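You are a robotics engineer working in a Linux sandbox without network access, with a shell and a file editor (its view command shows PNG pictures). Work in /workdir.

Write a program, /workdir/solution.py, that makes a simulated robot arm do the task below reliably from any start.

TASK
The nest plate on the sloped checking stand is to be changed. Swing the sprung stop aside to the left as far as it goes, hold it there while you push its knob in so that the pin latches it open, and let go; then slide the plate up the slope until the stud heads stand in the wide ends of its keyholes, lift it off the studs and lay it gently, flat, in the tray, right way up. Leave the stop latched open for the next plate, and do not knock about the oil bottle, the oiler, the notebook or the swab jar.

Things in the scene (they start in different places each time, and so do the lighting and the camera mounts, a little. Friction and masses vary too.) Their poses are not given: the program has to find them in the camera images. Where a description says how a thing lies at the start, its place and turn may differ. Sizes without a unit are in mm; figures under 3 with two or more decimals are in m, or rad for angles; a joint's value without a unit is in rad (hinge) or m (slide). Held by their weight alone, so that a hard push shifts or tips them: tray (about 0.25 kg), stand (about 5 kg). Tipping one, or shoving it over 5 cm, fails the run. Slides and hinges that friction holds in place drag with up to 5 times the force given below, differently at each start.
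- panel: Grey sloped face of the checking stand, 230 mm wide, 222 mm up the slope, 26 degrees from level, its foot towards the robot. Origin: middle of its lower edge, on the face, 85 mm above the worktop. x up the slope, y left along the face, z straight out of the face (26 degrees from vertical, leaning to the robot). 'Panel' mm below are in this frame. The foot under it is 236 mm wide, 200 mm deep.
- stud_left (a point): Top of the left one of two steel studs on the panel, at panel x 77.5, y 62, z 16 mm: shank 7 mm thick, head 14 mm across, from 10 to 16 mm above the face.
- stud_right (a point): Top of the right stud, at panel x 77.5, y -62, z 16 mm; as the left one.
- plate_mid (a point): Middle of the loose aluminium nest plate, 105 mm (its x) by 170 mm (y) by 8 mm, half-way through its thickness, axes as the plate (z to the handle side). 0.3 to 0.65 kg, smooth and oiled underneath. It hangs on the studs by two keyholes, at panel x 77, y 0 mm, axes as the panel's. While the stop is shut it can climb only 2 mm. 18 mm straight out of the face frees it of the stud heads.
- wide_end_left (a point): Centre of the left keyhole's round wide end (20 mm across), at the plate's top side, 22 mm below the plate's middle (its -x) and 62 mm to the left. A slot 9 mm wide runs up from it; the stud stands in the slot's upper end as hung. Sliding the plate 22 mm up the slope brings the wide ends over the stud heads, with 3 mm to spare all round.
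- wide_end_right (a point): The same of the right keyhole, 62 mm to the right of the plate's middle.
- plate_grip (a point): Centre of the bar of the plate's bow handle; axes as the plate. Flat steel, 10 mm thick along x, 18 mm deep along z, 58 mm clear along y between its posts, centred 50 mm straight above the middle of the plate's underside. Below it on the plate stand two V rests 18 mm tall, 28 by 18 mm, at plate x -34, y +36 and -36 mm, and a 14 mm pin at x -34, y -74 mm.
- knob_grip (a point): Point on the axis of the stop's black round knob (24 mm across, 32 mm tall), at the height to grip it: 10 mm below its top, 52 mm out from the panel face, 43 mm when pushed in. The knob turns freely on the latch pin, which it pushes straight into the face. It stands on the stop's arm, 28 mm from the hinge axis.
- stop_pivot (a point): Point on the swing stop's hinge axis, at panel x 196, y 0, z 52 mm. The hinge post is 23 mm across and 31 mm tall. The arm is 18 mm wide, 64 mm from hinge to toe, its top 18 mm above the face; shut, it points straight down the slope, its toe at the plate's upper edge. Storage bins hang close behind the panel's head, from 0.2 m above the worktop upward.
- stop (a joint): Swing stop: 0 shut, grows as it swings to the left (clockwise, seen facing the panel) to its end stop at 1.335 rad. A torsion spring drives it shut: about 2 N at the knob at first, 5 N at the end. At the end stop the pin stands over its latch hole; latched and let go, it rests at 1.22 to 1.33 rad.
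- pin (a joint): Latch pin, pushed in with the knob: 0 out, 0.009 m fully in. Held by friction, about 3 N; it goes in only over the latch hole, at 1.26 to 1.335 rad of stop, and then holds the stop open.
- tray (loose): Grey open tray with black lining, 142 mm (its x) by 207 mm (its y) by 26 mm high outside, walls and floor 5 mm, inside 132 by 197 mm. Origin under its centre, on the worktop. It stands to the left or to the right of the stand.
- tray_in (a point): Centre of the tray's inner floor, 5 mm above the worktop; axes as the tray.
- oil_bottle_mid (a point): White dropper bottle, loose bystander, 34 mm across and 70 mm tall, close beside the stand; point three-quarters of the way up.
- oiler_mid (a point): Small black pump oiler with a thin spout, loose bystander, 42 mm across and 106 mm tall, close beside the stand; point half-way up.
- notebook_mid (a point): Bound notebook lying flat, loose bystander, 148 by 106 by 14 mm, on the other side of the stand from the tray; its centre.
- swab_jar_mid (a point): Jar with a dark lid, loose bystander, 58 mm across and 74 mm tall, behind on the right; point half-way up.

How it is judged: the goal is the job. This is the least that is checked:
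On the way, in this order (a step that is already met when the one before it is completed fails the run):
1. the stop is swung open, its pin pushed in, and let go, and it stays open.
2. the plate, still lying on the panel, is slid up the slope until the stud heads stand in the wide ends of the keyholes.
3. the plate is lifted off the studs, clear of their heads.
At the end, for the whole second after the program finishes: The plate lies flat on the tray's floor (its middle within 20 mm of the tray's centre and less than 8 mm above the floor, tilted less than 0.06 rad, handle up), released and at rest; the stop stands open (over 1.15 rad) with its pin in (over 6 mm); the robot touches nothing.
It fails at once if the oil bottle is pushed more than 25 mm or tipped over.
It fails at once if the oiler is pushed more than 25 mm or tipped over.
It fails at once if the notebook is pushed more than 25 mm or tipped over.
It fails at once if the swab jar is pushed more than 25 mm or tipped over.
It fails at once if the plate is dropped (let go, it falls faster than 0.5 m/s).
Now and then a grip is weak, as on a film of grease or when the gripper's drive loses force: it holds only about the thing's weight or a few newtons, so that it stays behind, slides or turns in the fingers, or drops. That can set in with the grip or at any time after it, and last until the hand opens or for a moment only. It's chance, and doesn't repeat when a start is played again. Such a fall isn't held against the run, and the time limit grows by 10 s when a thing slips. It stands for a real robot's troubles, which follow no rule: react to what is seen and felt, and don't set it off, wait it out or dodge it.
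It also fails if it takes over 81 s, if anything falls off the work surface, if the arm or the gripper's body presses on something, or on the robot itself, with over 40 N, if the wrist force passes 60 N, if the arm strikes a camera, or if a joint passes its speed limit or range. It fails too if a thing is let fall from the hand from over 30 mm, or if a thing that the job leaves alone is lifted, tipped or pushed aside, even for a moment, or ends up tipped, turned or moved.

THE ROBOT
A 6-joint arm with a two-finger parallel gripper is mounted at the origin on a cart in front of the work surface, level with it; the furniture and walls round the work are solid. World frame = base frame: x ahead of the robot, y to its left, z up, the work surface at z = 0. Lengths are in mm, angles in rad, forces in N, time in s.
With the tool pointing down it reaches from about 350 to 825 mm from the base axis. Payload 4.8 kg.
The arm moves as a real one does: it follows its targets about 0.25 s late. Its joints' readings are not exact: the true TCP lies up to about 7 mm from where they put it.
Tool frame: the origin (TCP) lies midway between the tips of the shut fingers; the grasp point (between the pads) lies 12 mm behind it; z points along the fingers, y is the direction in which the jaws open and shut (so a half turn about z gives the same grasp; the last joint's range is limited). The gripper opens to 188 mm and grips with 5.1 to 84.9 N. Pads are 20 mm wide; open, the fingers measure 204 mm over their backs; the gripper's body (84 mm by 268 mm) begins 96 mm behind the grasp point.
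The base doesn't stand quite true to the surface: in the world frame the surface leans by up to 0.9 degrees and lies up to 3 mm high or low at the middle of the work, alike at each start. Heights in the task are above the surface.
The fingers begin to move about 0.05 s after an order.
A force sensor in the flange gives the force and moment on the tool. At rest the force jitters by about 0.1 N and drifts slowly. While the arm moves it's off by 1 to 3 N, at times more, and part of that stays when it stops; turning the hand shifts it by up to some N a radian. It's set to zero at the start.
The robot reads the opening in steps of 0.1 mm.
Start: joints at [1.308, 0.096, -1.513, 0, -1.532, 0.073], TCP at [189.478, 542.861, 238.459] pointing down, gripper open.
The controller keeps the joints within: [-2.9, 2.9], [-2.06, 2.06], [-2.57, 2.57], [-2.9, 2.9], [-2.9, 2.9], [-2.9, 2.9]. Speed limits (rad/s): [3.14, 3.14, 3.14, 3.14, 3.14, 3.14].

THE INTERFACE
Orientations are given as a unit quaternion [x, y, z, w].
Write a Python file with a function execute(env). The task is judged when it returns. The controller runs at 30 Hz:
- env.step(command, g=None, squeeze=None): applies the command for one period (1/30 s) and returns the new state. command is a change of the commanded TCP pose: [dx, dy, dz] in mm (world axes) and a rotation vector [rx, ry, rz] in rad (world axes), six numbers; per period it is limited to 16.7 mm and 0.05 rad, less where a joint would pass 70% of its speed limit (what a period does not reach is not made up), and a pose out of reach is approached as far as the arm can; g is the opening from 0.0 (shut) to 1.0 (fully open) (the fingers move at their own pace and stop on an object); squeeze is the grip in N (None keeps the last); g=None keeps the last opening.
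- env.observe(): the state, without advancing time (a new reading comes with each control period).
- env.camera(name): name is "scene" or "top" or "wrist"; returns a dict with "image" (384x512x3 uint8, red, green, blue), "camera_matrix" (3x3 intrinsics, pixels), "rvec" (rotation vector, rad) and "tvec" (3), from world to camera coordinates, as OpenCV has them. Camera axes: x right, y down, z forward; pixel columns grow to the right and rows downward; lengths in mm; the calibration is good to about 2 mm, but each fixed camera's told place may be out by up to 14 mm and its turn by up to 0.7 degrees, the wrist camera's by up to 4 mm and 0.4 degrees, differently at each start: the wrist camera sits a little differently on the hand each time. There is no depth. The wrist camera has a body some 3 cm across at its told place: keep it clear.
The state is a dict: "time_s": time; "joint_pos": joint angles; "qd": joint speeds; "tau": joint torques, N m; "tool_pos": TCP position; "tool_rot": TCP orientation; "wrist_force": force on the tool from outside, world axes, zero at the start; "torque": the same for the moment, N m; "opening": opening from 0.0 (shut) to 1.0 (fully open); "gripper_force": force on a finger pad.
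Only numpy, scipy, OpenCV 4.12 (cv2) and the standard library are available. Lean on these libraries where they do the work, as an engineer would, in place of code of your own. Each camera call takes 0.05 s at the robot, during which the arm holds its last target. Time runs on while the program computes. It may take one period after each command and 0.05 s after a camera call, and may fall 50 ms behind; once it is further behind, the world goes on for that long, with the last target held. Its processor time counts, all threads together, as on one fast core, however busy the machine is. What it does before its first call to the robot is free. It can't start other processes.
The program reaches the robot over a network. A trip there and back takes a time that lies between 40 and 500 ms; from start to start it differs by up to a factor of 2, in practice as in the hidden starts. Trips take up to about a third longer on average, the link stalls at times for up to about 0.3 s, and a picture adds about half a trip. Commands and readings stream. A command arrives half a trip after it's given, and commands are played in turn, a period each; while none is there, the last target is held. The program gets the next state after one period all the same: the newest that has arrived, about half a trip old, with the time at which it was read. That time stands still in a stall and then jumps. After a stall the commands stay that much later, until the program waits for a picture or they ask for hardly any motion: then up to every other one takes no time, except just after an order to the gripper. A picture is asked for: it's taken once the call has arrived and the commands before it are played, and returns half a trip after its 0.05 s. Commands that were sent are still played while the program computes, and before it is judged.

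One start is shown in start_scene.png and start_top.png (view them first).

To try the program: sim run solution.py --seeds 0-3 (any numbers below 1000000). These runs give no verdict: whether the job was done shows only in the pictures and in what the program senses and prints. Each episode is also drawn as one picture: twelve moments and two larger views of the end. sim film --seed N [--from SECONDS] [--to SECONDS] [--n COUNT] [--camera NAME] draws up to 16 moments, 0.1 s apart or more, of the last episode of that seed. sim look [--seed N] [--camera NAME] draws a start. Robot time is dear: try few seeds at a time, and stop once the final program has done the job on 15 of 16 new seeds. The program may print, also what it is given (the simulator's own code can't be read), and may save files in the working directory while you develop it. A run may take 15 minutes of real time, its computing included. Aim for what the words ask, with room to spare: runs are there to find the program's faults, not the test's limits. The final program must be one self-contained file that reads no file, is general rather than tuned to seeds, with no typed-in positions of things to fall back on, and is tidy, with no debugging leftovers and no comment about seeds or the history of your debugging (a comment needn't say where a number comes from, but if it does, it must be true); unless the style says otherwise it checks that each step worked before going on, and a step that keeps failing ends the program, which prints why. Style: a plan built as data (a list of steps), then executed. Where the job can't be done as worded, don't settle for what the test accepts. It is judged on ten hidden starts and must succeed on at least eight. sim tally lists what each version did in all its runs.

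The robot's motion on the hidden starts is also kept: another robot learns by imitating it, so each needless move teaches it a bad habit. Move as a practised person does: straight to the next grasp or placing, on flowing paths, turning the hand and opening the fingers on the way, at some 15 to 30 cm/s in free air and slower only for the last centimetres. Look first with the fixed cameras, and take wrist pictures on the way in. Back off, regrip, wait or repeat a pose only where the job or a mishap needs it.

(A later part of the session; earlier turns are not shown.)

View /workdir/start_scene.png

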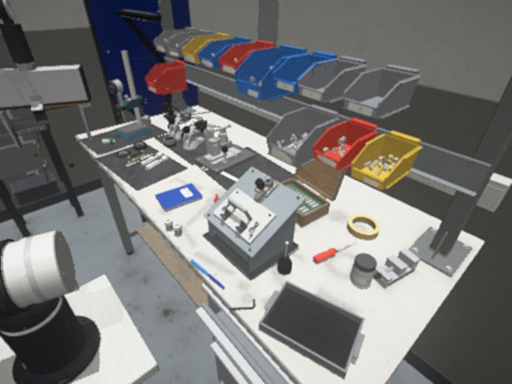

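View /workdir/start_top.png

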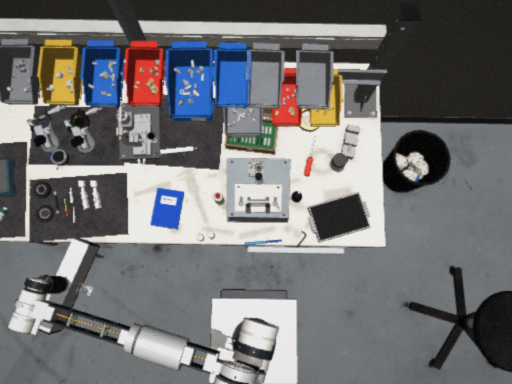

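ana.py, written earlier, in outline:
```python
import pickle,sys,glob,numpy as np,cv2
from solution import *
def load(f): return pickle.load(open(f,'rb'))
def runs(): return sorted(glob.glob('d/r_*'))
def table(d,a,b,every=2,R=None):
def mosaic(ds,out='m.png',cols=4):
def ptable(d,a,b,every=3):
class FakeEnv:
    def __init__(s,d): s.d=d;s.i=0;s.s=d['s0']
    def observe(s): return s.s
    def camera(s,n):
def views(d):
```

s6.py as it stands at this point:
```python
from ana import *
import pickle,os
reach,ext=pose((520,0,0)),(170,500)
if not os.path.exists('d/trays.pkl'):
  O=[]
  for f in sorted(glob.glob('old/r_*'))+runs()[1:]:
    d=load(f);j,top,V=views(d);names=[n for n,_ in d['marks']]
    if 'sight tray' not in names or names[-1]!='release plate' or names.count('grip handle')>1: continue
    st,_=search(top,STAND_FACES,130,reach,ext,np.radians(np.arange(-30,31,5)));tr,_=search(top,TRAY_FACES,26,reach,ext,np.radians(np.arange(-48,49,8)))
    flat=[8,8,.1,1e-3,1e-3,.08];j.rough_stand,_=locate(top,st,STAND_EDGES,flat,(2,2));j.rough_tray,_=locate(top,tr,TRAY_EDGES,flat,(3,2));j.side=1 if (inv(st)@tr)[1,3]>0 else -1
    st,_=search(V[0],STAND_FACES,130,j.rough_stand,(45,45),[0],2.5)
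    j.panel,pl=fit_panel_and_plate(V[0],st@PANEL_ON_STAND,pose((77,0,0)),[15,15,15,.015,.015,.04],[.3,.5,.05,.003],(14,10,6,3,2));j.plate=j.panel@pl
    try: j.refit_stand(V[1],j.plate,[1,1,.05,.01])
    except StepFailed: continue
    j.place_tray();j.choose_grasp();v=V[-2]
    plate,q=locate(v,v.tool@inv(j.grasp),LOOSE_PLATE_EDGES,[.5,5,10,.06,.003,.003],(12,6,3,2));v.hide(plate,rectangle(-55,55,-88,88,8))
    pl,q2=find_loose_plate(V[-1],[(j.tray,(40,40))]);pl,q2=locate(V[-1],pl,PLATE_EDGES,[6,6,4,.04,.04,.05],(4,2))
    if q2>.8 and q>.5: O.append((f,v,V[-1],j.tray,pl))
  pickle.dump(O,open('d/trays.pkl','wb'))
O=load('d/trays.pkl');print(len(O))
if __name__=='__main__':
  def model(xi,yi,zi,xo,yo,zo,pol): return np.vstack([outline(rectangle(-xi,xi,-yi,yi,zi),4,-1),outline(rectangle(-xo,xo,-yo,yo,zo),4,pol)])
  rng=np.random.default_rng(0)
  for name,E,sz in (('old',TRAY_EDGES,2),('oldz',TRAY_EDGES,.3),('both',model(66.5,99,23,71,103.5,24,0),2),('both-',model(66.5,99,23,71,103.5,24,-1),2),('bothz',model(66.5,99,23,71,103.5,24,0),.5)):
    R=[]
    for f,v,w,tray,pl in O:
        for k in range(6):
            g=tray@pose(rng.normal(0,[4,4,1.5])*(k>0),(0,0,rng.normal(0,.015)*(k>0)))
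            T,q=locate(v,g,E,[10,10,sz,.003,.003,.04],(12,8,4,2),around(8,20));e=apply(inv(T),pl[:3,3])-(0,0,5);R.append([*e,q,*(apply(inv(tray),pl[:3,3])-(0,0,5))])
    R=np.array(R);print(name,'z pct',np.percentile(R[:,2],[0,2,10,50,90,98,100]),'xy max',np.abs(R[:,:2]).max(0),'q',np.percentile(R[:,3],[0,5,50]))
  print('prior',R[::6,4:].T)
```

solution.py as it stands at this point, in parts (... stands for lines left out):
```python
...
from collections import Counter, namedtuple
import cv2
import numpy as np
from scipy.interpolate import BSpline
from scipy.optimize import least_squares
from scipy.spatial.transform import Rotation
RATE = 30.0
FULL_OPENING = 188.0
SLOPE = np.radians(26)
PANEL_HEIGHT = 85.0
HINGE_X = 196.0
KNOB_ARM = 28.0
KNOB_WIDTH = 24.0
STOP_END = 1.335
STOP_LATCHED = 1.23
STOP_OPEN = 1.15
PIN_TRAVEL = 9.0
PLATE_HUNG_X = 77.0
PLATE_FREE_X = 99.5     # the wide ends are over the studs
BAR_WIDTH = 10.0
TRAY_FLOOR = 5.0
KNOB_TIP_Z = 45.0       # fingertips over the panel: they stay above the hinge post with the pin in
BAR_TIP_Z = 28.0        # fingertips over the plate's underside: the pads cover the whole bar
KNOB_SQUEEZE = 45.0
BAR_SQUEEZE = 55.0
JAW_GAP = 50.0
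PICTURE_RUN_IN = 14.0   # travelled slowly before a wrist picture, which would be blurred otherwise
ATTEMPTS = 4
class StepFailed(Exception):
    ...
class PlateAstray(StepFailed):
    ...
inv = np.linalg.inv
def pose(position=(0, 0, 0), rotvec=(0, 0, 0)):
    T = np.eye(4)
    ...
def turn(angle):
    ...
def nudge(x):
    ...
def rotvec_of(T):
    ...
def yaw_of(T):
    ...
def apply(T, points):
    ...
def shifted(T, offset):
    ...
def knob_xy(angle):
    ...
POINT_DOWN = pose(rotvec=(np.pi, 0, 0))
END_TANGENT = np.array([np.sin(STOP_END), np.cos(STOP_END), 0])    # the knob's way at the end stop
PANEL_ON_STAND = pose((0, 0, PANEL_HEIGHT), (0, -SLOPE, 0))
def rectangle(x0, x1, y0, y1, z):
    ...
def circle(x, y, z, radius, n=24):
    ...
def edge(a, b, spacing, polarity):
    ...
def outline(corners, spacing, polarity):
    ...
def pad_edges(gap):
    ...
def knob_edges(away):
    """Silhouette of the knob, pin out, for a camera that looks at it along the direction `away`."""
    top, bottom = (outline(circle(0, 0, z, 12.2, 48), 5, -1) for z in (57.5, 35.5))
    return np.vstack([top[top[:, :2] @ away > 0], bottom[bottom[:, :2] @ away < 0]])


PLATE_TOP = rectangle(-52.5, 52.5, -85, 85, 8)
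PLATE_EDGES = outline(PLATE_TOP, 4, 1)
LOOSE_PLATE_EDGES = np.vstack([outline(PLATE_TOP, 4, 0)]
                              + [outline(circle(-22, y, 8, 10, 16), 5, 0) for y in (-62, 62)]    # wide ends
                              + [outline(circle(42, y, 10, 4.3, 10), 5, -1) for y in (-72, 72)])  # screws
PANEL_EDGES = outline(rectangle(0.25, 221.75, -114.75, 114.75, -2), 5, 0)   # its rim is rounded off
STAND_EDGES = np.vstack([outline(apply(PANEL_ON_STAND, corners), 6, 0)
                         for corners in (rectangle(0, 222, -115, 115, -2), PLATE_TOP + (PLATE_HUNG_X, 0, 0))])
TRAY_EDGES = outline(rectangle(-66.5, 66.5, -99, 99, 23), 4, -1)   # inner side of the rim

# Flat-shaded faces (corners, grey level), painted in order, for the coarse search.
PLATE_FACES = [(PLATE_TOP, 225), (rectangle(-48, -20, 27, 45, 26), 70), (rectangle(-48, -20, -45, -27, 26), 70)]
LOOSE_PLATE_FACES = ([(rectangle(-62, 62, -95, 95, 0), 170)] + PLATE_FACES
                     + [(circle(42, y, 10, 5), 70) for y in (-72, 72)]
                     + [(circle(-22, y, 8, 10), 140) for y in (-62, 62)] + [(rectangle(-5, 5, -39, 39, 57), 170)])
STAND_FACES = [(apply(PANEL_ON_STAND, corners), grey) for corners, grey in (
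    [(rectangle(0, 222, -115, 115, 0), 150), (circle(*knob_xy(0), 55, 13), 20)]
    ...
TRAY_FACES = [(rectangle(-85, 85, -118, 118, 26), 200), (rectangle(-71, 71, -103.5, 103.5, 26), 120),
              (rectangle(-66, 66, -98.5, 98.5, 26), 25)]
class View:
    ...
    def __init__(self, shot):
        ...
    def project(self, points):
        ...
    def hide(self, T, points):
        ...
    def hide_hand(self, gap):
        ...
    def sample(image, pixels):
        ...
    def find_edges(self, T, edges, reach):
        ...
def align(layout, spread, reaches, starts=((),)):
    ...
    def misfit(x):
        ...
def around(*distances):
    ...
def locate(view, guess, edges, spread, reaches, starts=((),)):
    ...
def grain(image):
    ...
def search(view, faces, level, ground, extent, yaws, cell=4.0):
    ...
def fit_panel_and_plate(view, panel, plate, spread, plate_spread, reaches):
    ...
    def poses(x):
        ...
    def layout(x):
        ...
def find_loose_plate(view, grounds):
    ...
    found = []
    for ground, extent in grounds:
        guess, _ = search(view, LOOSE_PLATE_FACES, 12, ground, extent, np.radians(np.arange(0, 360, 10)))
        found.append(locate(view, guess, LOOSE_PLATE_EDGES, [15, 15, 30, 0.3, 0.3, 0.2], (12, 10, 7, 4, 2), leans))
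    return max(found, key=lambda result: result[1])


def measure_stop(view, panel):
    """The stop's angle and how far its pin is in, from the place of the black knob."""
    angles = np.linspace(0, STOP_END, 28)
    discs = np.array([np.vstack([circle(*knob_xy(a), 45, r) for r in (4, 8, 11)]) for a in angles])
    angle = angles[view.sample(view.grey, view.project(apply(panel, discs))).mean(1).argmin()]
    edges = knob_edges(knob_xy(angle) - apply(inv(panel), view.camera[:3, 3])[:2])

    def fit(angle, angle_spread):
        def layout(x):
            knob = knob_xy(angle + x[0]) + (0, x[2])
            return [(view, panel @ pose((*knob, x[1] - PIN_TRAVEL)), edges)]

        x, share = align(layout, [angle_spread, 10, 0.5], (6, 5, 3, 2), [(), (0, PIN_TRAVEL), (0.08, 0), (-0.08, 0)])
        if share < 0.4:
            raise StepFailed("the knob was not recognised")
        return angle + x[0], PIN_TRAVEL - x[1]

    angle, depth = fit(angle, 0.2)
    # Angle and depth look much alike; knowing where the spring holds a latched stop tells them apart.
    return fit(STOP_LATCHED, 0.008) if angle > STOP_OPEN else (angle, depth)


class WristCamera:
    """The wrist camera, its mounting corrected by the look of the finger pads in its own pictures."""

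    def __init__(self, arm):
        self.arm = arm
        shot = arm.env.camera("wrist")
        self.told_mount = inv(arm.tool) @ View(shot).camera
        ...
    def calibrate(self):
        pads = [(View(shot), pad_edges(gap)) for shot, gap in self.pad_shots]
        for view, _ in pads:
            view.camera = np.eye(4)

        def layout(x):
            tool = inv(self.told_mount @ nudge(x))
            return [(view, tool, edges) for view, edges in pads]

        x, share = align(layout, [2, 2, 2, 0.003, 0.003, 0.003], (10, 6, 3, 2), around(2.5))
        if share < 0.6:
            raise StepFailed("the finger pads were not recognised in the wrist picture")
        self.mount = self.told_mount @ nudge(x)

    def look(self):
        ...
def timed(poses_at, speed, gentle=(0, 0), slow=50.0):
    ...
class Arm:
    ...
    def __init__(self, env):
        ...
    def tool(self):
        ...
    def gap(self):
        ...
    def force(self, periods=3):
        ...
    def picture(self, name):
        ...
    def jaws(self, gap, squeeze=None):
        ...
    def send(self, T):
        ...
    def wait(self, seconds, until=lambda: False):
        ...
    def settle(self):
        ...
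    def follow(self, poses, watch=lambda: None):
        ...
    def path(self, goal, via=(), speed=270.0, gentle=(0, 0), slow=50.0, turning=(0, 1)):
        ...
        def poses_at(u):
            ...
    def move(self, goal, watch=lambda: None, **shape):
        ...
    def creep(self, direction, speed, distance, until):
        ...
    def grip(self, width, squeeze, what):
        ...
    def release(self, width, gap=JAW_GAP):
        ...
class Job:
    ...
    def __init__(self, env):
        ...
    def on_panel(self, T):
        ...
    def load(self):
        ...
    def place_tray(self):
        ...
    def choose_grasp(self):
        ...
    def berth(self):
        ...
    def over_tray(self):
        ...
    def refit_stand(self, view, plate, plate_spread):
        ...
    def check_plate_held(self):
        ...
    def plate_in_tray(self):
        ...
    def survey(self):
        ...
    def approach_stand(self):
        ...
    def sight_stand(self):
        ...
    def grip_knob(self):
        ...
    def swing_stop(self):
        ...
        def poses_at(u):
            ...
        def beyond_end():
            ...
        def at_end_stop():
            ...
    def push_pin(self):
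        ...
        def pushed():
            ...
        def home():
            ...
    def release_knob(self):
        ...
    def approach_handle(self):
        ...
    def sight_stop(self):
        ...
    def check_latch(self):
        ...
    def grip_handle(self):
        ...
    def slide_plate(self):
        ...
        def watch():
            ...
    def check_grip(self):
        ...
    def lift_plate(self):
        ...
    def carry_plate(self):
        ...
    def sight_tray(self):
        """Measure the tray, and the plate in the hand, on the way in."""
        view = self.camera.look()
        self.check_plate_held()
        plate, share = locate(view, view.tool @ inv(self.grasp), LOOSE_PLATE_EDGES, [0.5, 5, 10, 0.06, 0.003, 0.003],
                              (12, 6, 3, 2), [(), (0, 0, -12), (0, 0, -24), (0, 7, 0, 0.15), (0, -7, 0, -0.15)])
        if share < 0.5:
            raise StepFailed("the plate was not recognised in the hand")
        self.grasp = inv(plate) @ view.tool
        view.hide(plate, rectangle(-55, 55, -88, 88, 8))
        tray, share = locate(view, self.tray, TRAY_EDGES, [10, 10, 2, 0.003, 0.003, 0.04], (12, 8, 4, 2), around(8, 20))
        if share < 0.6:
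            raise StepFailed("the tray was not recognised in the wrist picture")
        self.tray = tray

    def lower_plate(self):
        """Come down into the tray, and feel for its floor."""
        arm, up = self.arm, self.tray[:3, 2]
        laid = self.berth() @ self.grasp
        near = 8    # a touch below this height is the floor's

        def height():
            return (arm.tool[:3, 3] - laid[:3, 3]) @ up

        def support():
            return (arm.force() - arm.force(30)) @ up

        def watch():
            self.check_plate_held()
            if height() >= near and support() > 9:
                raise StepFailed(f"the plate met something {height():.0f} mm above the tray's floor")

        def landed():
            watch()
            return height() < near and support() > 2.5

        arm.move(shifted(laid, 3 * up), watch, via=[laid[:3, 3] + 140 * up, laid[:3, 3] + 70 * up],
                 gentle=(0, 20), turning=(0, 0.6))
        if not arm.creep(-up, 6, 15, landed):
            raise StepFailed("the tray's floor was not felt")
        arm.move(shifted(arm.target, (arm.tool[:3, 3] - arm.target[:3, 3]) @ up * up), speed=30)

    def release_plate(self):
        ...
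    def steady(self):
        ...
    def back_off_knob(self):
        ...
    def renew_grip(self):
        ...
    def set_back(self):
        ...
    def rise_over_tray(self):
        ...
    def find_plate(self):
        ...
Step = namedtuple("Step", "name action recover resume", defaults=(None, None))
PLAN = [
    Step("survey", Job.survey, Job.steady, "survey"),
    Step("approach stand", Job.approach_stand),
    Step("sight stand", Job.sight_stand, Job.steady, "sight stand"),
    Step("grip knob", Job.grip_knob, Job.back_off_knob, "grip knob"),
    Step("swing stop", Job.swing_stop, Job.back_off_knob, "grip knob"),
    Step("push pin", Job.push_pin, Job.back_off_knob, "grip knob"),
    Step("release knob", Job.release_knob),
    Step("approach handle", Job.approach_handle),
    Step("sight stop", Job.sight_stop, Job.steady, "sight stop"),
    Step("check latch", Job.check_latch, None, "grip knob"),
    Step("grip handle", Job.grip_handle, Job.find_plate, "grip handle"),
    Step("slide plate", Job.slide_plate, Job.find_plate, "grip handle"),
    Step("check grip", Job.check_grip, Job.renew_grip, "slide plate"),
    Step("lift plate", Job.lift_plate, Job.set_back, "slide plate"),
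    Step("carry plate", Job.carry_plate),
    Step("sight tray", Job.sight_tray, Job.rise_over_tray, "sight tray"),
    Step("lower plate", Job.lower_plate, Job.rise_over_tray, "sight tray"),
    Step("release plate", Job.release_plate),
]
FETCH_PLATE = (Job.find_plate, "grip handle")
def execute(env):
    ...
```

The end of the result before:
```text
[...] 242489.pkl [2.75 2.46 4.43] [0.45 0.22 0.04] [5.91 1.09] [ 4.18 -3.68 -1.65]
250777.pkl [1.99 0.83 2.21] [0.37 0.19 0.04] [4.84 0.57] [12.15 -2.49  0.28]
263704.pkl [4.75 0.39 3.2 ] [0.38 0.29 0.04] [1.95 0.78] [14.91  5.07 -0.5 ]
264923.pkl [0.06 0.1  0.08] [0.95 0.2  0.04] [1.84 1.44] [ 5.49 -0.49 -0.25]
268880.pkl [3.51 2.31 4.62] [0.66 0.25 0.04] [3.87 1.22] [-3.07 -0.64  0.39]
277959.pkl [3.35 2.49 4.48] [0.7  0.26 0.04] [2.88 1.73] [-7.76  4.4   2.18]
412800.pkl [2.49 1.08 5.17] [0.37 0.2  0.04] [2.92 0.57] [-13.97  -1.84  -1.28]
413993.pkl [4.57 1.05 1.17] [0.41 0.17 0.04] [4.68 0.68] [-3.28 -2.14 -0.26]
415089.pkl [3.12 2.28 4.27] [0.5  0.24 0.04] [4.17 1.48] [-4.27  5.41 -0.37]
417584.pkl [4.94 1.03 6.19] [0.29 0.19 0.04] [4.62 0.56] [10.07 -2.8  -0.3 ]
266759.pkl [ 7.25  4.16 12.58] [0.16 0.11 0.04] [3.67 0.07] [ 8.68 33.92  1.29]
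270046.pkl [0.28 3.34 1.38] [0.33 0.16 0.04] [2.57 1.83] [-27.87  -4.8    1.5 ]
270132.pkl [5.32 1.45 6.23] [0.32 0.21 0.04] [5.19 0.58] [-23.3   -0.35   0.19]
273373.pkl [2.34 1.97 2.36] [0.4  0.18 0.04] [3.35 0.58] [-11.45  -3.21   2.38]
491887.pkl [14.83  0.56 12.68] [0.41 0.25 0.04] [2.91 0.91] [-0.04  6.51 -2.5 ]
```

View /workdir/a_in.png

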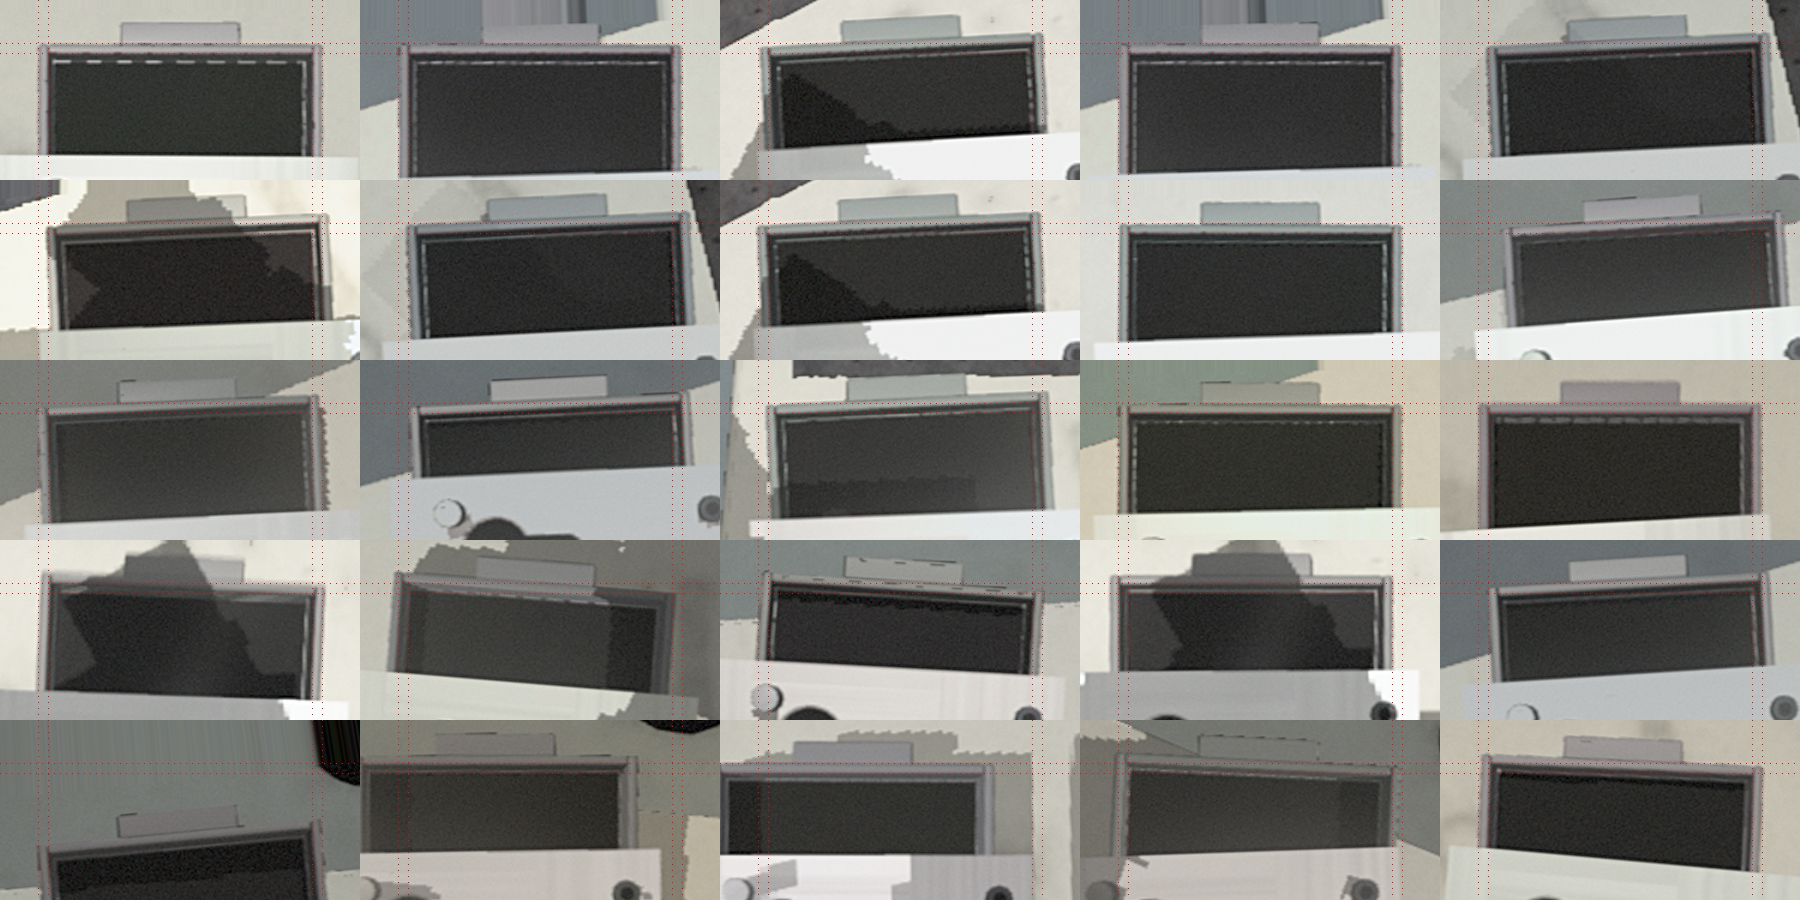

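```bash
cd /workdir && cat > s9.py <<'E'
from s6 import *
import time
def model(xi,yi,xo,yo,pol): return np.vstack([outline(rectangle(-xi,xi,-yi,yi,23),4,-1),outline(rectangle(-xo,xo,-yo,yo,24),4,pol)])
E2=model(66.5,99,71,103.5,0)
sp=[10,10,.05,1e-3,1e-3,.04]
truth=[];ims=[]
for f,v,w,tray,pl in O:
    T,q=max((locate(v,tray@pose((x,y,0),(0,0,a)),E2,sp,(5,3,2,2)) for x in range(-12,13,4) for y in(-4,0,4) for a in(-.03,0,.03)),key=lambda r:r[1]);truth.append(T)
    side=1 if tray[1,3]>0 else -1
    g=np.stack(np.meshgrid(np.arange(-90,90,.5),side*np.arange(125,35,-.5),[24],indexing='xy'),-1)[:,:,0]
    im=(np.clip(v.sample(v.rgb,v.project(apply(T,g)))/255,0,1)**.7*255).astype(np.uint8)[...,::-1].copy()
    for x in(-71,-66,66,71): im[::6,int((x+90)*2)]=(0,0,255)
    for y in(98.5,103.5): im[int((125-y)*2),::6]=(0,0,255)
    ims.append(im);print(round(q,2),(apply(inv(T),pl[:3,3])-(0,0,5)).round(1),apply(inv(T),tray[:3,3]).round(1),round(yaw_of(inv(T)@tray),3))
cv2.imwrite('a.png',np.vstack([np.hstack(ims[i:i+5]) for i in range(0,25,5)]))
for name,E,s,re,st in (('old',TRAY_EDGES,[10,10,2,.003,.003,.04],(12,8,4,2),around(8,20)),('inz',TRAY_EDGES,sp,(12,8,4,2),around(8,20)),('both',E2,sp,(12,8,4,2),around(8,20)),('both5',E2,sp,(12,8,4,2),around(5,10,20)),
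   ('both5r',E2,sp,(12,8,5,3,2),around(5,12,24)),('both5s',E2,sp,(8,5,3,2),around(5,10,20))):
    rng=np.random.default_rng(0);R=[]
    for (f,v,w,tray,pl),T0 in zip(O,truth):
        for k in range(10):
            g=tray if k==0 else T0@pose(rng.normal(0,[6,4,1]),(0,0,rng.normal(0,.025)));t=time.process_time()
            T,q=locate(v,g,E,s,re,st);R.append([np.linalg.norm(apply(inv(T0),T[:3,3])[:2]),abs(yaw_of(inv(T0)@T))*100,q,time.process_time()-t])
    R=np.array(R);print(name,'err',np.percentile(R[:,0],[50,90,97,99,100]),'yaw',np.percentile(R[:,1],[50,97,100]),'q',np.percentile(R[:,2],[0,5,50]),'t',np.percentile(R[:,3],[50,90,100]))
E
OMP_NUM_THREADS=1 python3 s9.py
```

View /workdir/a.png

```text
25
1.0 [-3.6 -5.   1.3] [-0.8 -1.5 -0. ] -0.003
0.93 [ 0.9 -0.  -0.7] [-10.8   1.9   0. ] -0.032
0.99 [0.1 5.5 0.2] [ 2.6  4.6 -0. ] -0.001
0.95 [ 1.6 -0.6 -0.5] [-10.9   1.7   0. ] -0.034
1.0 [ 0.8  0.7 -0.1] [-0.4  1.9 -0. ] -0.001
1.0 [5.4 0.5 0.4] [ 5.4  1.3 -0. ] -0.014
0.99 [0.5 0.8 0.2] [-0.3  1.8 -0. ] -0.001
1.0 [0.9 0.9 0.6] [ 0.6  3.2 -0. ] -0.0
1.0 [-4.2 -1.2  0.1] [-7.2  1.4  0. ] -0.015
0.81 [ 1.3 -1.1 -0.6] [-5.3 -1.5  0. ] -0.011
0.82 [ 0.7 -1.2 -1.6] [-2.8 -0.8  0. ] 0.013
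0.74 [ 1.4 -3.9  0.3] [-4.5 -2.8  0. ] 0.008
0.99 [ 5.5  0.9 -0.5] [ 6.7  2.8 -0. ] -0.009
0.97 [ 5.5 -0.5 -0.3] [-1.   2.1  0. ] -0.008
0.97 [-3.1 -5.6  0.4] [-9.6 -3.   0. ] -0.058
0.95 [-4.7  6.5  2.2] [-0.6  4.5 -0. ] 0.005
0.96 [-4.7 -3.7 -1.3] [-0.8 -1.   0. ] 0.006
0.82 [ 0.9  0.1 -0.3] [-7.1 -2.3  0. ] -0.009
0.95 [ 0.4  0.9 -0.4] [0.3 1.  0. ] 0.007
0.81 [ 0.9 -4.6 -0.3] [-3.9 -2.9  0. ] 0.008
0.85 [ 1.  -4.1  1.3] [-1.5 -4.7 -0. ] -0.005
0.89 [-3.7 -0.3  1.5] [-7.6 -1.  -0. ] -0.012
0.95 [-4.1 -0.3  0.2] [-6.5 -0.  -0. ] -0.0
0.9 [-5.4  0.1  2.4] [-11.6  -2.5  -0. ] -0.076
0.97 [ 3.1  4.5 -2.5] [5.1 0.6 0. ] -0.044
old err [ 4.56  6.56  7.55  8.34 10.71] yaw [0.08 1.89 4.91] q [0.57 0.84 0.95] t [0.02 0.12 0.17]
inz err [ 4.62  6.6   6.87  7.3  10.58] yaw [0.09 0.55 0.92] q [0.67 0.86 0.95] t [0.02 0.07 0.16]
both err [0.26 4.98 6.55 6.82 7.33] yaw [0.05 0.53 2.21] q [0.58 0.76 0.9 ] t [0.04 0.19 0.21]
both5 err [0.24 4.77 5.98 6.64 7.32] yaw [0.04 0.5  0.83] q [0.71 0.78 0.91] t [0.06 0.19 0.3 ]
both5r err [0.23 4.7  5.   6.5  7.33] yaw [0.04 0.31 0.68] q [0.71 0.77 0.92] t [0.05 0.24 0.41]
both5s err [ 0.26  4.77  5.18  6.56 10.44] yaw [0.04 0.29 3.92] q [0.62 0.75 0.9 ] t [0.06 0.23 0.27]
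```

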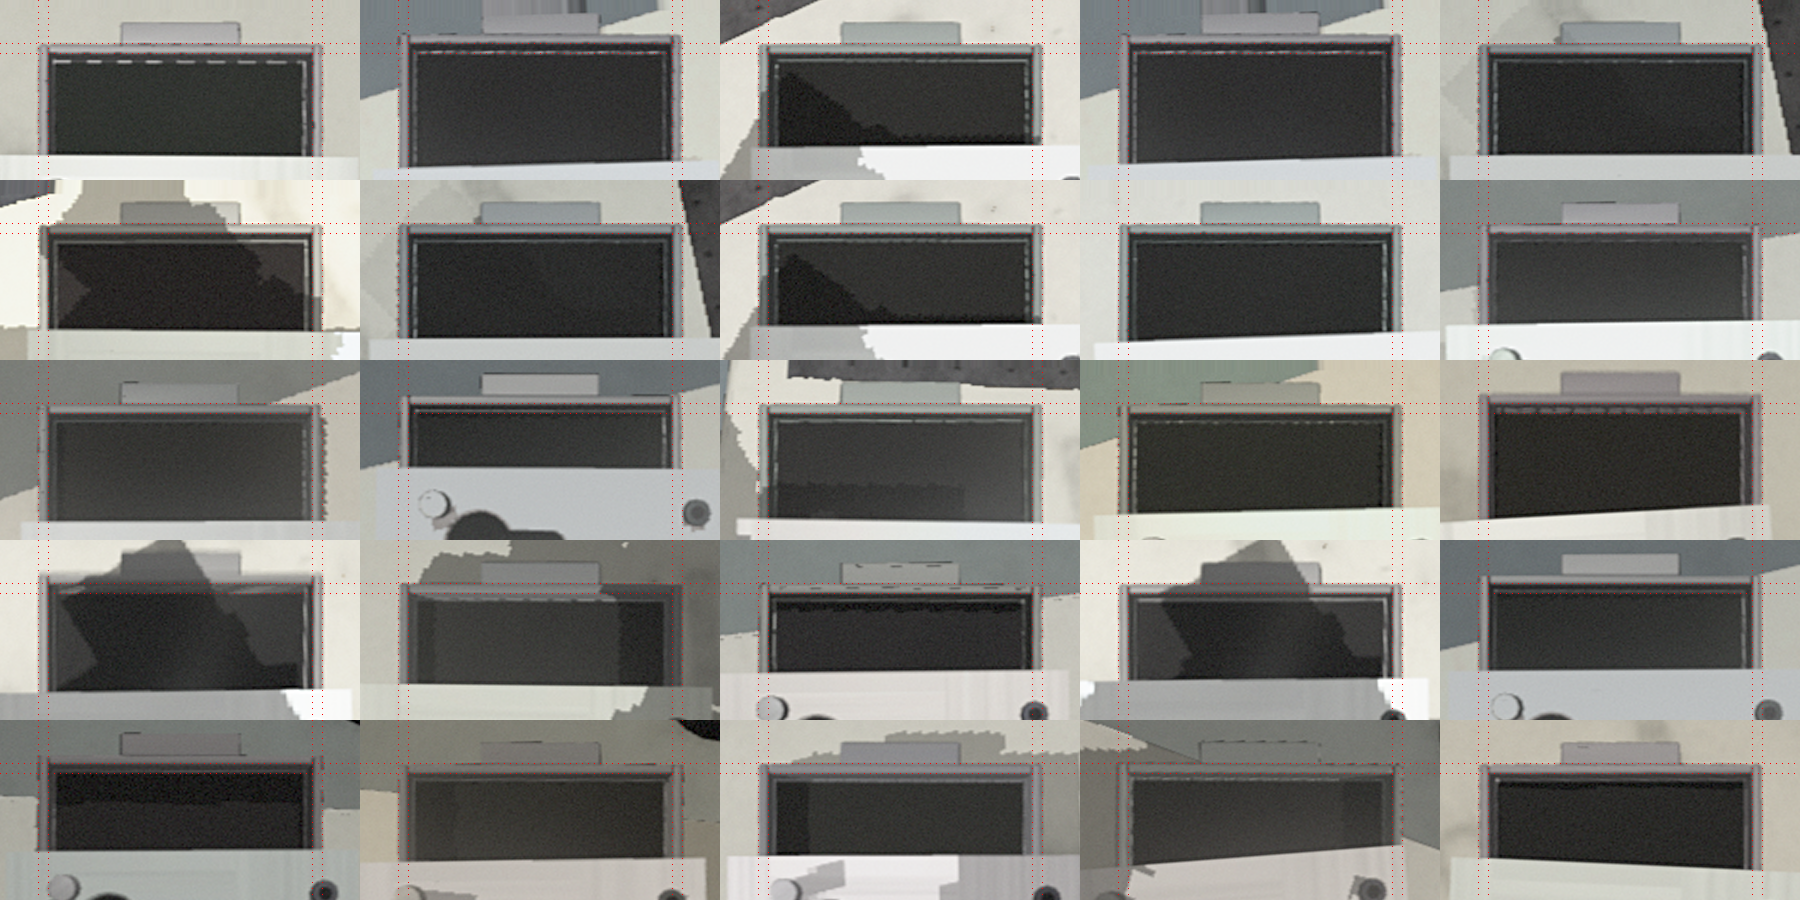

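```bash
cd /workdir && python3 - <<'E'
exec(open('ed.py').read())
rep("""4, -1)   # inner side of the rim
""","""4, -1)   # inner side of the rim
CLOSE_TRAY_EDGES = np.vstack([TRAY_EDGES, outline(rectangle(-71, 71, -103.5, 103.5, 24), 4, 0)])   # both its sides
""")
rep('''"""Measure the tray, and the plate in the hand, on the way in."""''','''"""Measure the plate in the hand and the tray, whose height and lean are those of the stand's foot."""''')
rep("""locate(view, self.tray, TRAY_EDGES, [10, 10, 2, 0.003, 0.003, 0.04], (12, 8, 4, 2), around(8, 20))""",
"""locate(view, self.tray, CLOSE_TRAY_EDGES, [10, 10, 0.05, 1e-3, 1e-3, 0.04],
                             (12, 8, 4, 2), around(5, 10, 20))""")
rep("""        if share < 0.6:
            raise StepFailed("the tray was not""","""        if share < 0.55:
            raise StepFailed("the tray was not""")
rep("shifted(laid, 3 * up)","shifted(laid, 4 * up)")
rep("creep(-up, 6, 15, landed)","creep(-up, 6, 18, landed)")
save()
E
awk 'length>120' solution.py; sim run solution.py --seeds 500-505
```

```text
seed 500: ran (25.42 s, 0.32 s of it while the program computed)
  peaks (forces smoothed over 0.04 s; joint_speed as a share of its limit): {'wrist_N': 18.05, 'joint_speed': 0.39}
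  printed:
    stop: 1.23 rad open, pin 9.7 mm in
    plate: 0.9 mm from the tray's centre, 0.1 mm over its floor, tilted 0.010 rad
    Done: the stop is latched open and the plate lies in the tray.
seed 501: ran (24.58 s, 0.53 s of it while the program computed)
  peaks (forces smoothed over 0.04 s; joint_speed as a share of its limit): {'wrist_N': 18.49, 'joint_speed': 0.41}
  printed:
    stop: 1.23 rad open, pin 9.3 mm in
    plate: 1.1 mm from the tray's centre, 1.9 mm over its floor, tilted 0.009 rad
    Done: the stop is latched open and the plate lies in the tray.
seed 502: ran (24.82 s, 0.32 s of it while the program computed)
  peaks (forces smoothed over 0.04 s; joint_speed as a share of its limit): {'wrist_N': 20.69, 'joint_speed': 0.4}
  printed:
    stop: 1.23 rad open, pin 9.4 mm in
    plate: 1.0 mm from the tray's centre, 0.1 mm over its floor, tilted 0.010 rad
    Done: the stop is latched open and the plate lies in the tray.
seed 503: ran (25.77 s, 0.53 s of it while the program computed)
  peaks (forces smoothed over 0.04 s; joint_speed as a share of its limit): {'wrist_N': 18.83, 'joint_speed': 0.42}
  printed:
    stop: 1.23 rad open, pin 9.0 mm in
    plate: 1.0 mm from the tray's centre, 1.4 mm over its floor, tilted 0.002 rad
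    Done: the stop is latched open and the plate lies in the tray.
seed 504: ran (25.37 s, 0.32 s of it while the program computed)
  peaks (forces smoothed over 0.04 s; joint_speed as a share of its limit): {'wrist_N': 18.21, 'joint_speed': 0.38}
  printed:
    stop: 1.23 rad open, pin 9.1 mm in
    plate: 0.8 mm from the tray's centre, -0.5 mm over its floor, tilted 0.005 rad
    Done: the stop is latched open and the plate lies in the tray.
seed 505: ran (24.29 s, 0.33 s of it while the program computed)
  peaks (forces smoothed over 0.04 s; joint_speed as a share of its limit): {'wrist_N': 15.24, 'joint_speed': 0.39}
  printed:
    stop: 1.23 rad open, pin 9.8 mm in
    plate: 1.3 mm from the tray's centre, 1.0 mm over its floor, tilted 0.006 rad
    Done: the stop is latched open and the plate lies in the tray.
seed 500 drawn, picture: /workdir/pics/film_69_500.png
seed 501 drawn, picture: /workdir/pics/film_69_501.png
seed 502 drawn, picture: /workdir/pics/film_69_502.png
seed 503 drawn, picture: /workdir/pics/film_69_503.png
seed 504 drawn, picture: /workdir/pics/film_69_504.png
seed 505 drawn, picture: /workdir/pics/film_69_505.png
6 run
```

```bash
cd /workdir && sim run solution.py --seeds 506-510
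```

```text
seed 506: ran (26.39 s, 0.53 s of it while the program computed)
  peaks (forces smoothed over 0.04 s; joint_speed as a share of its limit): {'wrist_N': 17.69, 'joint_speed': 0.4}
  printed:
    stop: 1.23 rad open, pin 8.7 mm in
    plate: 0.8 mm from the tray's centre, 2.6 mm over its floor, tilted 0.013 rad
    Done: the stop is latched open and the plate lies in the tray.
seed 507: ran (25.47 s, 0.37 s of it while the program computed)
  peaks (forces smoothed over 0.04 s; joint_speed as a share of its limit): {'wrist_N': 13.93, 'joint_speed': 0.39}
  printed:
    stop: 1.23 rad open, pin 9.9 mm in
    plate: 0.8 mm from the tray's centre, -1.0 mm over its floor, tilted 0.004 rad
    Done: the stop is latched open and the plate lies in the tray.
seed 508: ran (25.0 s, 0.34 s of it while the program computed)
  peaks (forces smoothed over 0.04 s; joint_speed as a share of its limit): {'wrist_N': 15.03, 'joint_speed': 0.42}
  printed:
    stop: 1.23 rad open, pin 8.9 mm in
    plate: 1.0 mm from the tray's centre, 0.3 mm over its floor, tilted 0.008 rad
    Done: the stop is latched open and the plate lies in the tray.
seed 509: ran (87.52 s, 2.39 s of it while the program computed)
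  peaks (forces smoothed over 0.04 s; joint_speed as a share of its limit): {'wrist_N': 19.3, 'joint_speed': 0.42}
  printed:
    stop: 0.81 rad open, pin -10.3 mm in
    check latch: the stop is not latched
    swing stop: the end stop was not felt
    stop: 0.75 rad open, pin -12.4 mm in
    check latch: the stop is not latched
    grip knob: the jaws closed to 20.2 mm, not on the knob
    stop: 0.64 rad open, pin -16.9 mm in
    check latch: the stop is not latched
    grip knob: the jaws closed to 2.9 mm, not on the knob
    stop: 1.23 rad open, pin 9.0 mm in
    plate: 2.2 mm from the tray's centre, 7.4 mm over its floor, tilted 0.023 rad
    release plate: the plate does not lie flat in the tray
    plate: 3.1 mm from the tray's centre, 8.7 mm over its floor, tilted 0.034 rad
    plate: 2.3 mm from the tray's centre, 7.4 mm over its floor, tilted 0.024 rad
    release plate: the plate does not lie flat in the tray
    plate: 3.0 mm from the tray's centre, 8.8 mm over its floor, tilted 0.033 rad
    plate: 2.5 mm from the tray's centre, 7.6 mm over its floor, tilted 0.023 rad
    release plate: the plate does not lie flat in the tray
    plate: 3.4 mm from the tray's centre, 8.8 mm over its floor, tilted 0.036 rad
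    lower plate: the plate met something 10 mm above the tray's floor
    plate: 1.8 mm from the tray's centre, 7.5 mm over its floor, tilted 0.023 rad
    release plate: the plate does not lie flat in the tray
    Giving up: 'release plate' failed 4 time(s).
seed 510: ran (24.65 s, 0.56 s of it while the program computed)
  peaks (forces smoothed over 0.04 s; joint_speed as a share of its limit): {'wrist_N': 17.88, 'joint_speed': 0.39}
  printed:
    stop: 1.23 rad open, pin 9.8 mm in
    plate: 0.8 mm from the tray's centre, -0.6 mm over its floor, tilted 0.008 rad
    Done: the stop is latched open and the plate lies in the tray.
seed 506 drawn, picture: /workdir/pics/film_74_506.png
seed 507 drawn, picture: /workdir/pics/film_74_507.png
seed 508 drawn, picture: /workdir/pics/film_74_508.png
seed 509 drawn, picture: /workdir/pics/film_74_509.png
seed 510 drawn, picture: /workdir/pics/film_74_510.png
5 run
```

```bash
cd /workdir && mv d/r_* old/; cp old/r_1799215417584.pkl d/; cat solution.py wrap.py > dev.py; cat >> dev.py <<'E'
del PLAN[9:]
E
sim run dev.py --seeds 509; cat > s10.py <<'E'
from ana import *
import solution
_a=solution.align
def al(*a,**k):
    x,q=_a(*a,**k);print('  share',round(q,2),x*np.where(np.array(a[1])<.045,1e3,1));return x,q
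solution.align=al
reach,ext=pose((520,0,0)),(170,500)
d=load(runs()[-1]);j,top,V=views(d);ims=[]
st,_=search(top,STAND_FACES,130,reach,ext,np.radians(np.arange(-30,31,5)));st,_=locate(top,st,STAND_EDGES,[8,8,.1,1e-3,1e-3,.08],(2,2));print(st[:3,3],yaw_of(st))
st,q=search(V[0],STAND_FACES,130,st,(45,45),[0],2.5);print(st[:3,3],q)
P,pl=fit_panel_and_plate(V[0],st@PANEL_ON_STAND,pose((77,0,0)),[15,15,15,.015,.015,.04],[.3,.5,.05,.003],(14,10,6,3,2));print(measure_stop(V[0],P),(P@inv(PANEL_ON_STAND))[:3])
ims.append(draw(V[0],[(P,PANEL_EDGES),(P@pl,PLATE_EDGES)]))
P,pl=fit_panel_and_plate(V[1],P,pl,[4,4,4,.003,.003,.006],[1,1,.05,.01],(8,5,3,2));a,dp=measure_stop(V[1],P);print(a,dp)
ims.append(draw(V[1],[(P,PANEL_EDGES),(P@pl,PLATE_EDGES),(P@pose((*knob_xy(a),-dp)),knob_edges(knob_xy(a)-apply(inv(P),V[1].camera[:3,3])[:2]))]))
cv2.imwrite('a.png',np.hstack(ims))
E
python3 s10.py
```

View /workdir/a.png

View /workdir/pics/film_74_509.png

```text
seed 509: ran (14.16 s, 0.4 s of it while the program computed)
  peaks (forces smoothed over 0.04 s; joint_speed as a share of its limit): {'wrist_N': 12.99, 'joint_speed': 0.39}
  printed:
    Done: the stop is latched open and the plate lies in the tray.
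    d/r_1799217113858.pkl
seed 509 drawn, picture: /workdir/pics/film_75_509.png
1 run
  share 0.95 [ 1.45  0.63 -1.41 -1.38  2.26 -3.74]
  share 0.98 [2.27 0.83 0.   0.01 0.1  0.01]
[430.19 -18.98   0.  ] 0.10110058509309672
[450.09 -16.96   0.  ] 0.4494086503982544
  share 0.98 [-1.78 -2.1   3.14  6.42  8.38  9.6   0.3  -0.18 -0.    0.21]
  share 0.92 [-0.02  5.03  0.  ]
(np.float64(-0.019194521667031738), np.float64(3.965258822898017)) [[  0.99  -0.11   0.01 446.62]
 [  0.11   0.99  -0.   -19.3 ]
 [ -0.01   0.     1.     2.04]]
  share 0.97 [ 2.58  0.78 -1.5   1.83  0.9  -6.51  0.07  0.43  0.   -1.29]
  share 1.0 [0.42 0.8  0.03]
  share 1.0 [-0.99 -0.23  0.24]
1.2290139018531343 9.225725722409587
```

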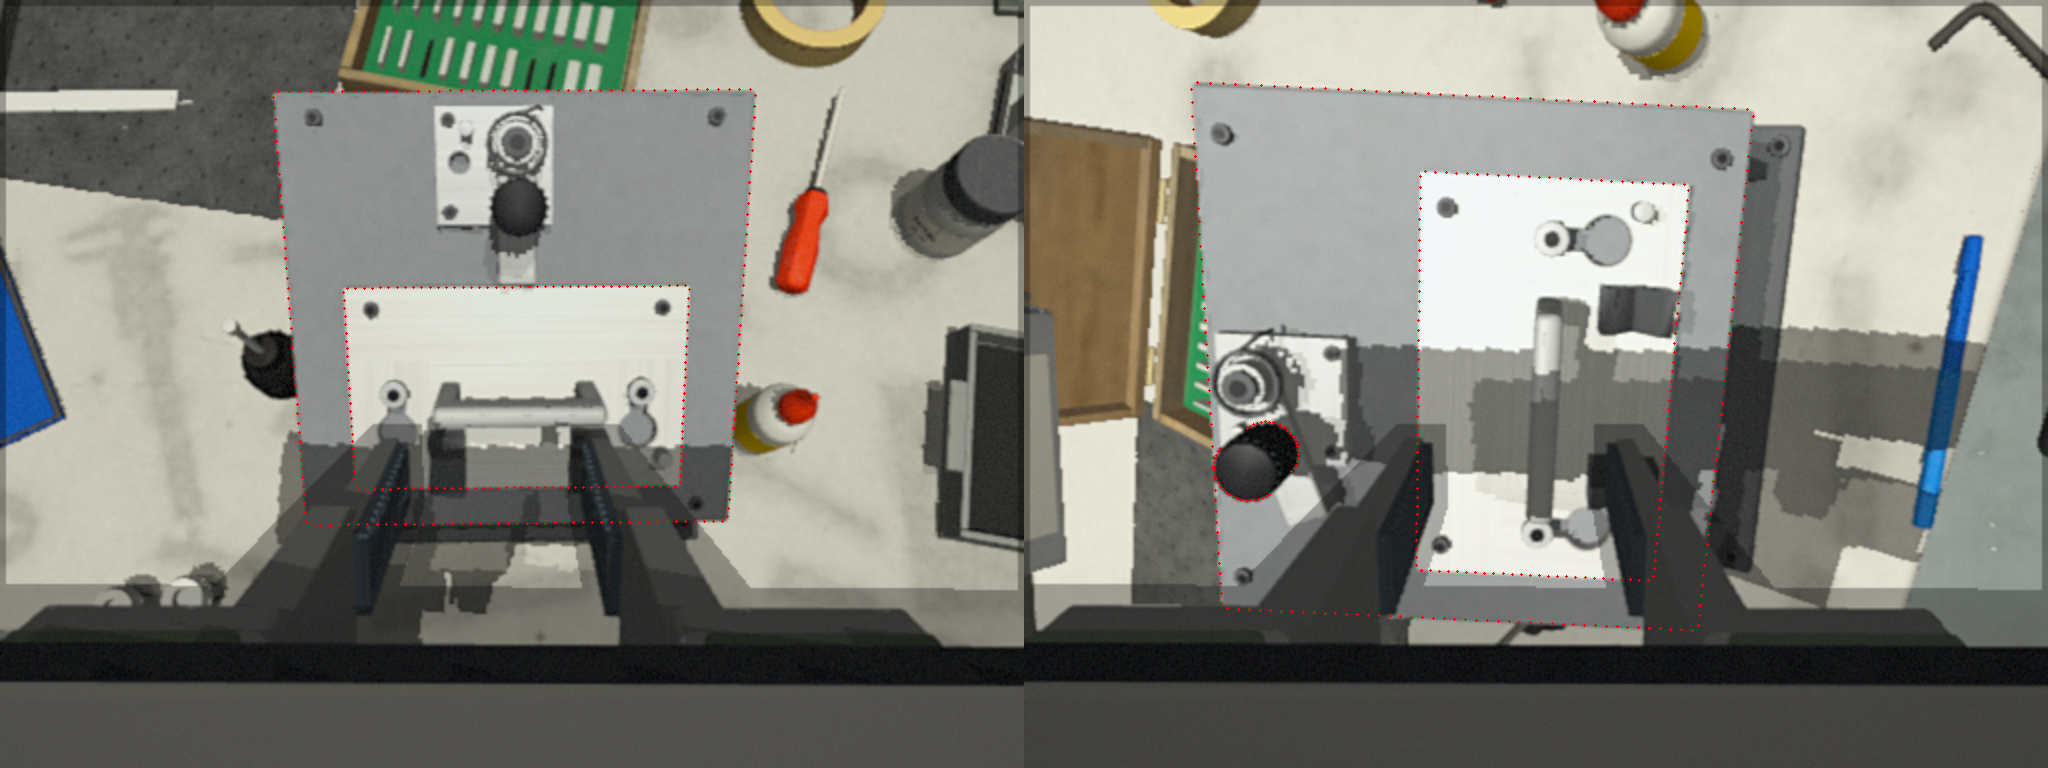

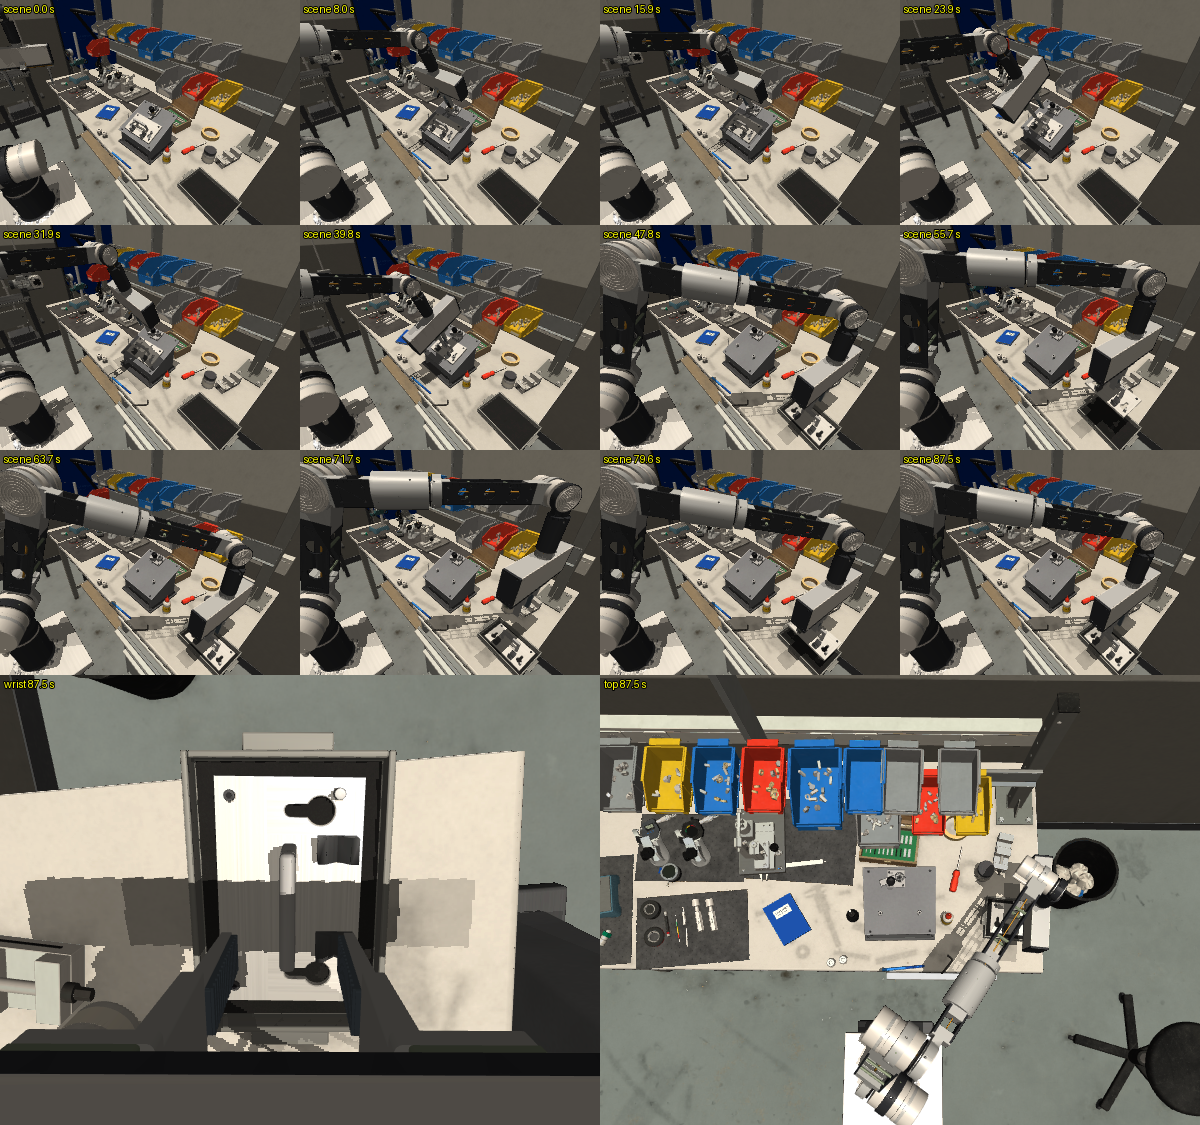

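```bash
cd /workdir && cp solution.py sol_prev.py && python3 - <<'E'
exec(open('ed.py').read())
cut("def measure_stop","class WristCamera",'''def measure_stop(view, panel):
    """The stop's angle and how far its pin is in, from the place of the black knob.

    Angle and depth look much alike, but the spring leaves a released stop either shut or latched.
    """
    eye = apply(inv(panel), view.camera[:3, 3])

    def fit(angle, depths):
        edges = knob_edges(knob_xy(angle) - eye[:2])

        def layout(x):
            knob = knob_xy(angle + x[1]) + (0, x[2])
            return [(view, panel @ pose((*knob, -depths[0] - x[0])), edges)]

        x, share = align(layout, [10, 0.008, 0.5], (6, 5, 3, 2), [(depth - depths[0],) for depth in depths])
        return share, angle + x[1], depths[0] + x[0]

    share, angle, depth = max(fit(0, [0]), fit(STOP_LATCHED, [PIN_TRAVEL, PIN_TRAVEL / 2, 0]))
    if share < 0.55:
        raise StepFailed("the knob was not recognised")
    return angle, depth


''')
save()
E
cat > s11.py <<'E'
from ana import *
import solution,sol_prev
_a=solution.align;Q=[]
def al(*a,**k):
    x,q=_a(*a,**k);Q.append(q);return x,q
solution.align=al
reach,ext=pose((520,0,0)),(170,500)
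TR={f[-10:]:pl for f,v,w,tray,pl in load('d/trays.pkl')}
def ms(v,P):
    try:r=np.array(measure_stop(v,P))
    except StepFailed:r='none'
    q=np.array(Q[-2:])
    try:o=np.array(sol_prev.measure_stop(v,P))
    except Exception:o='none'
    return r,q,'old',o
for f in sorted(glob.glob('old/r_*'))+runs()[1:]:
    d=load(f);j,top,V=views(d)
    st,_=search(top,STAND_FACES,130,reach,ext,np.radians(np.arange(-30,31,5)));j.rough_stand,_=locate(top,st,STAND_EDGES,[8,8,.1,1e-3,1e-3,.08],(2,2))
    tr,_=search(top,TRAY_FACES,26,reach,ext,np.radians(np.arange(-48,49,8)));j.rough_tray,_=locate(top,tr,TRAY_EDGES,[8,8,.1,1e-3,1e-3,.08],(3,2))
    st,q=search(V[0],STAND_FACES,130,j.rough_stand,(45,45),[0],2.5)
    P,pl=fit_panel_and_plate(V[0],st@PANEL_ON_STAND,pose((77,0,0)),[15,15,15,.015,.015,.04],[.3,.5,.05,.003],(14,10,6,3,2));a=ms(V[0],P);j.panel=P;j.place_tray();t1=j.tray
    P,pl=fit_panel_and_plate(V[1],P,pl,[4,4,4,.003,.003,.006],[1,1,.05,.01],(8,5,3,2));b=ms(V[1],P);j.panel=P;j.place_tray()
    z=[round(apply(inv(t),TR[f[-10:]][:3,3])[2]-5,1) for t in (t1,j.tray)] if f[-10:] in TR else ''
    print(f[-10:-4],*a,'|',*b,*z)
E
python3 s11.py
```

```text
Traceback (most recent call last):
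  File "/workdir/s11.py", line 22, in <module>
    P,pl=fit_panel_and_plate(V[1],P,pl,[4,4,4,.003,.003,.006],[1,1,.05,.01],(8,5,3,2));b=ms(V[1],P);j.panel=P;j.place_tray()
         ~~~~~~~~~~~~~~~~~~~^^^^^^^^^^^^^^^^^^^^^^^^^^^^^^^^^^^^^^^^^^^^^^^^^^^^^^^^^^
  File "/workdir/solution.py", line 312, in fit_panel_and_plate
    raise StepFailed("the panel and the plate were not recognised in the wrist picture")
solution.StepFailed: the panel and the plate were not recognised in the wrist picture
```

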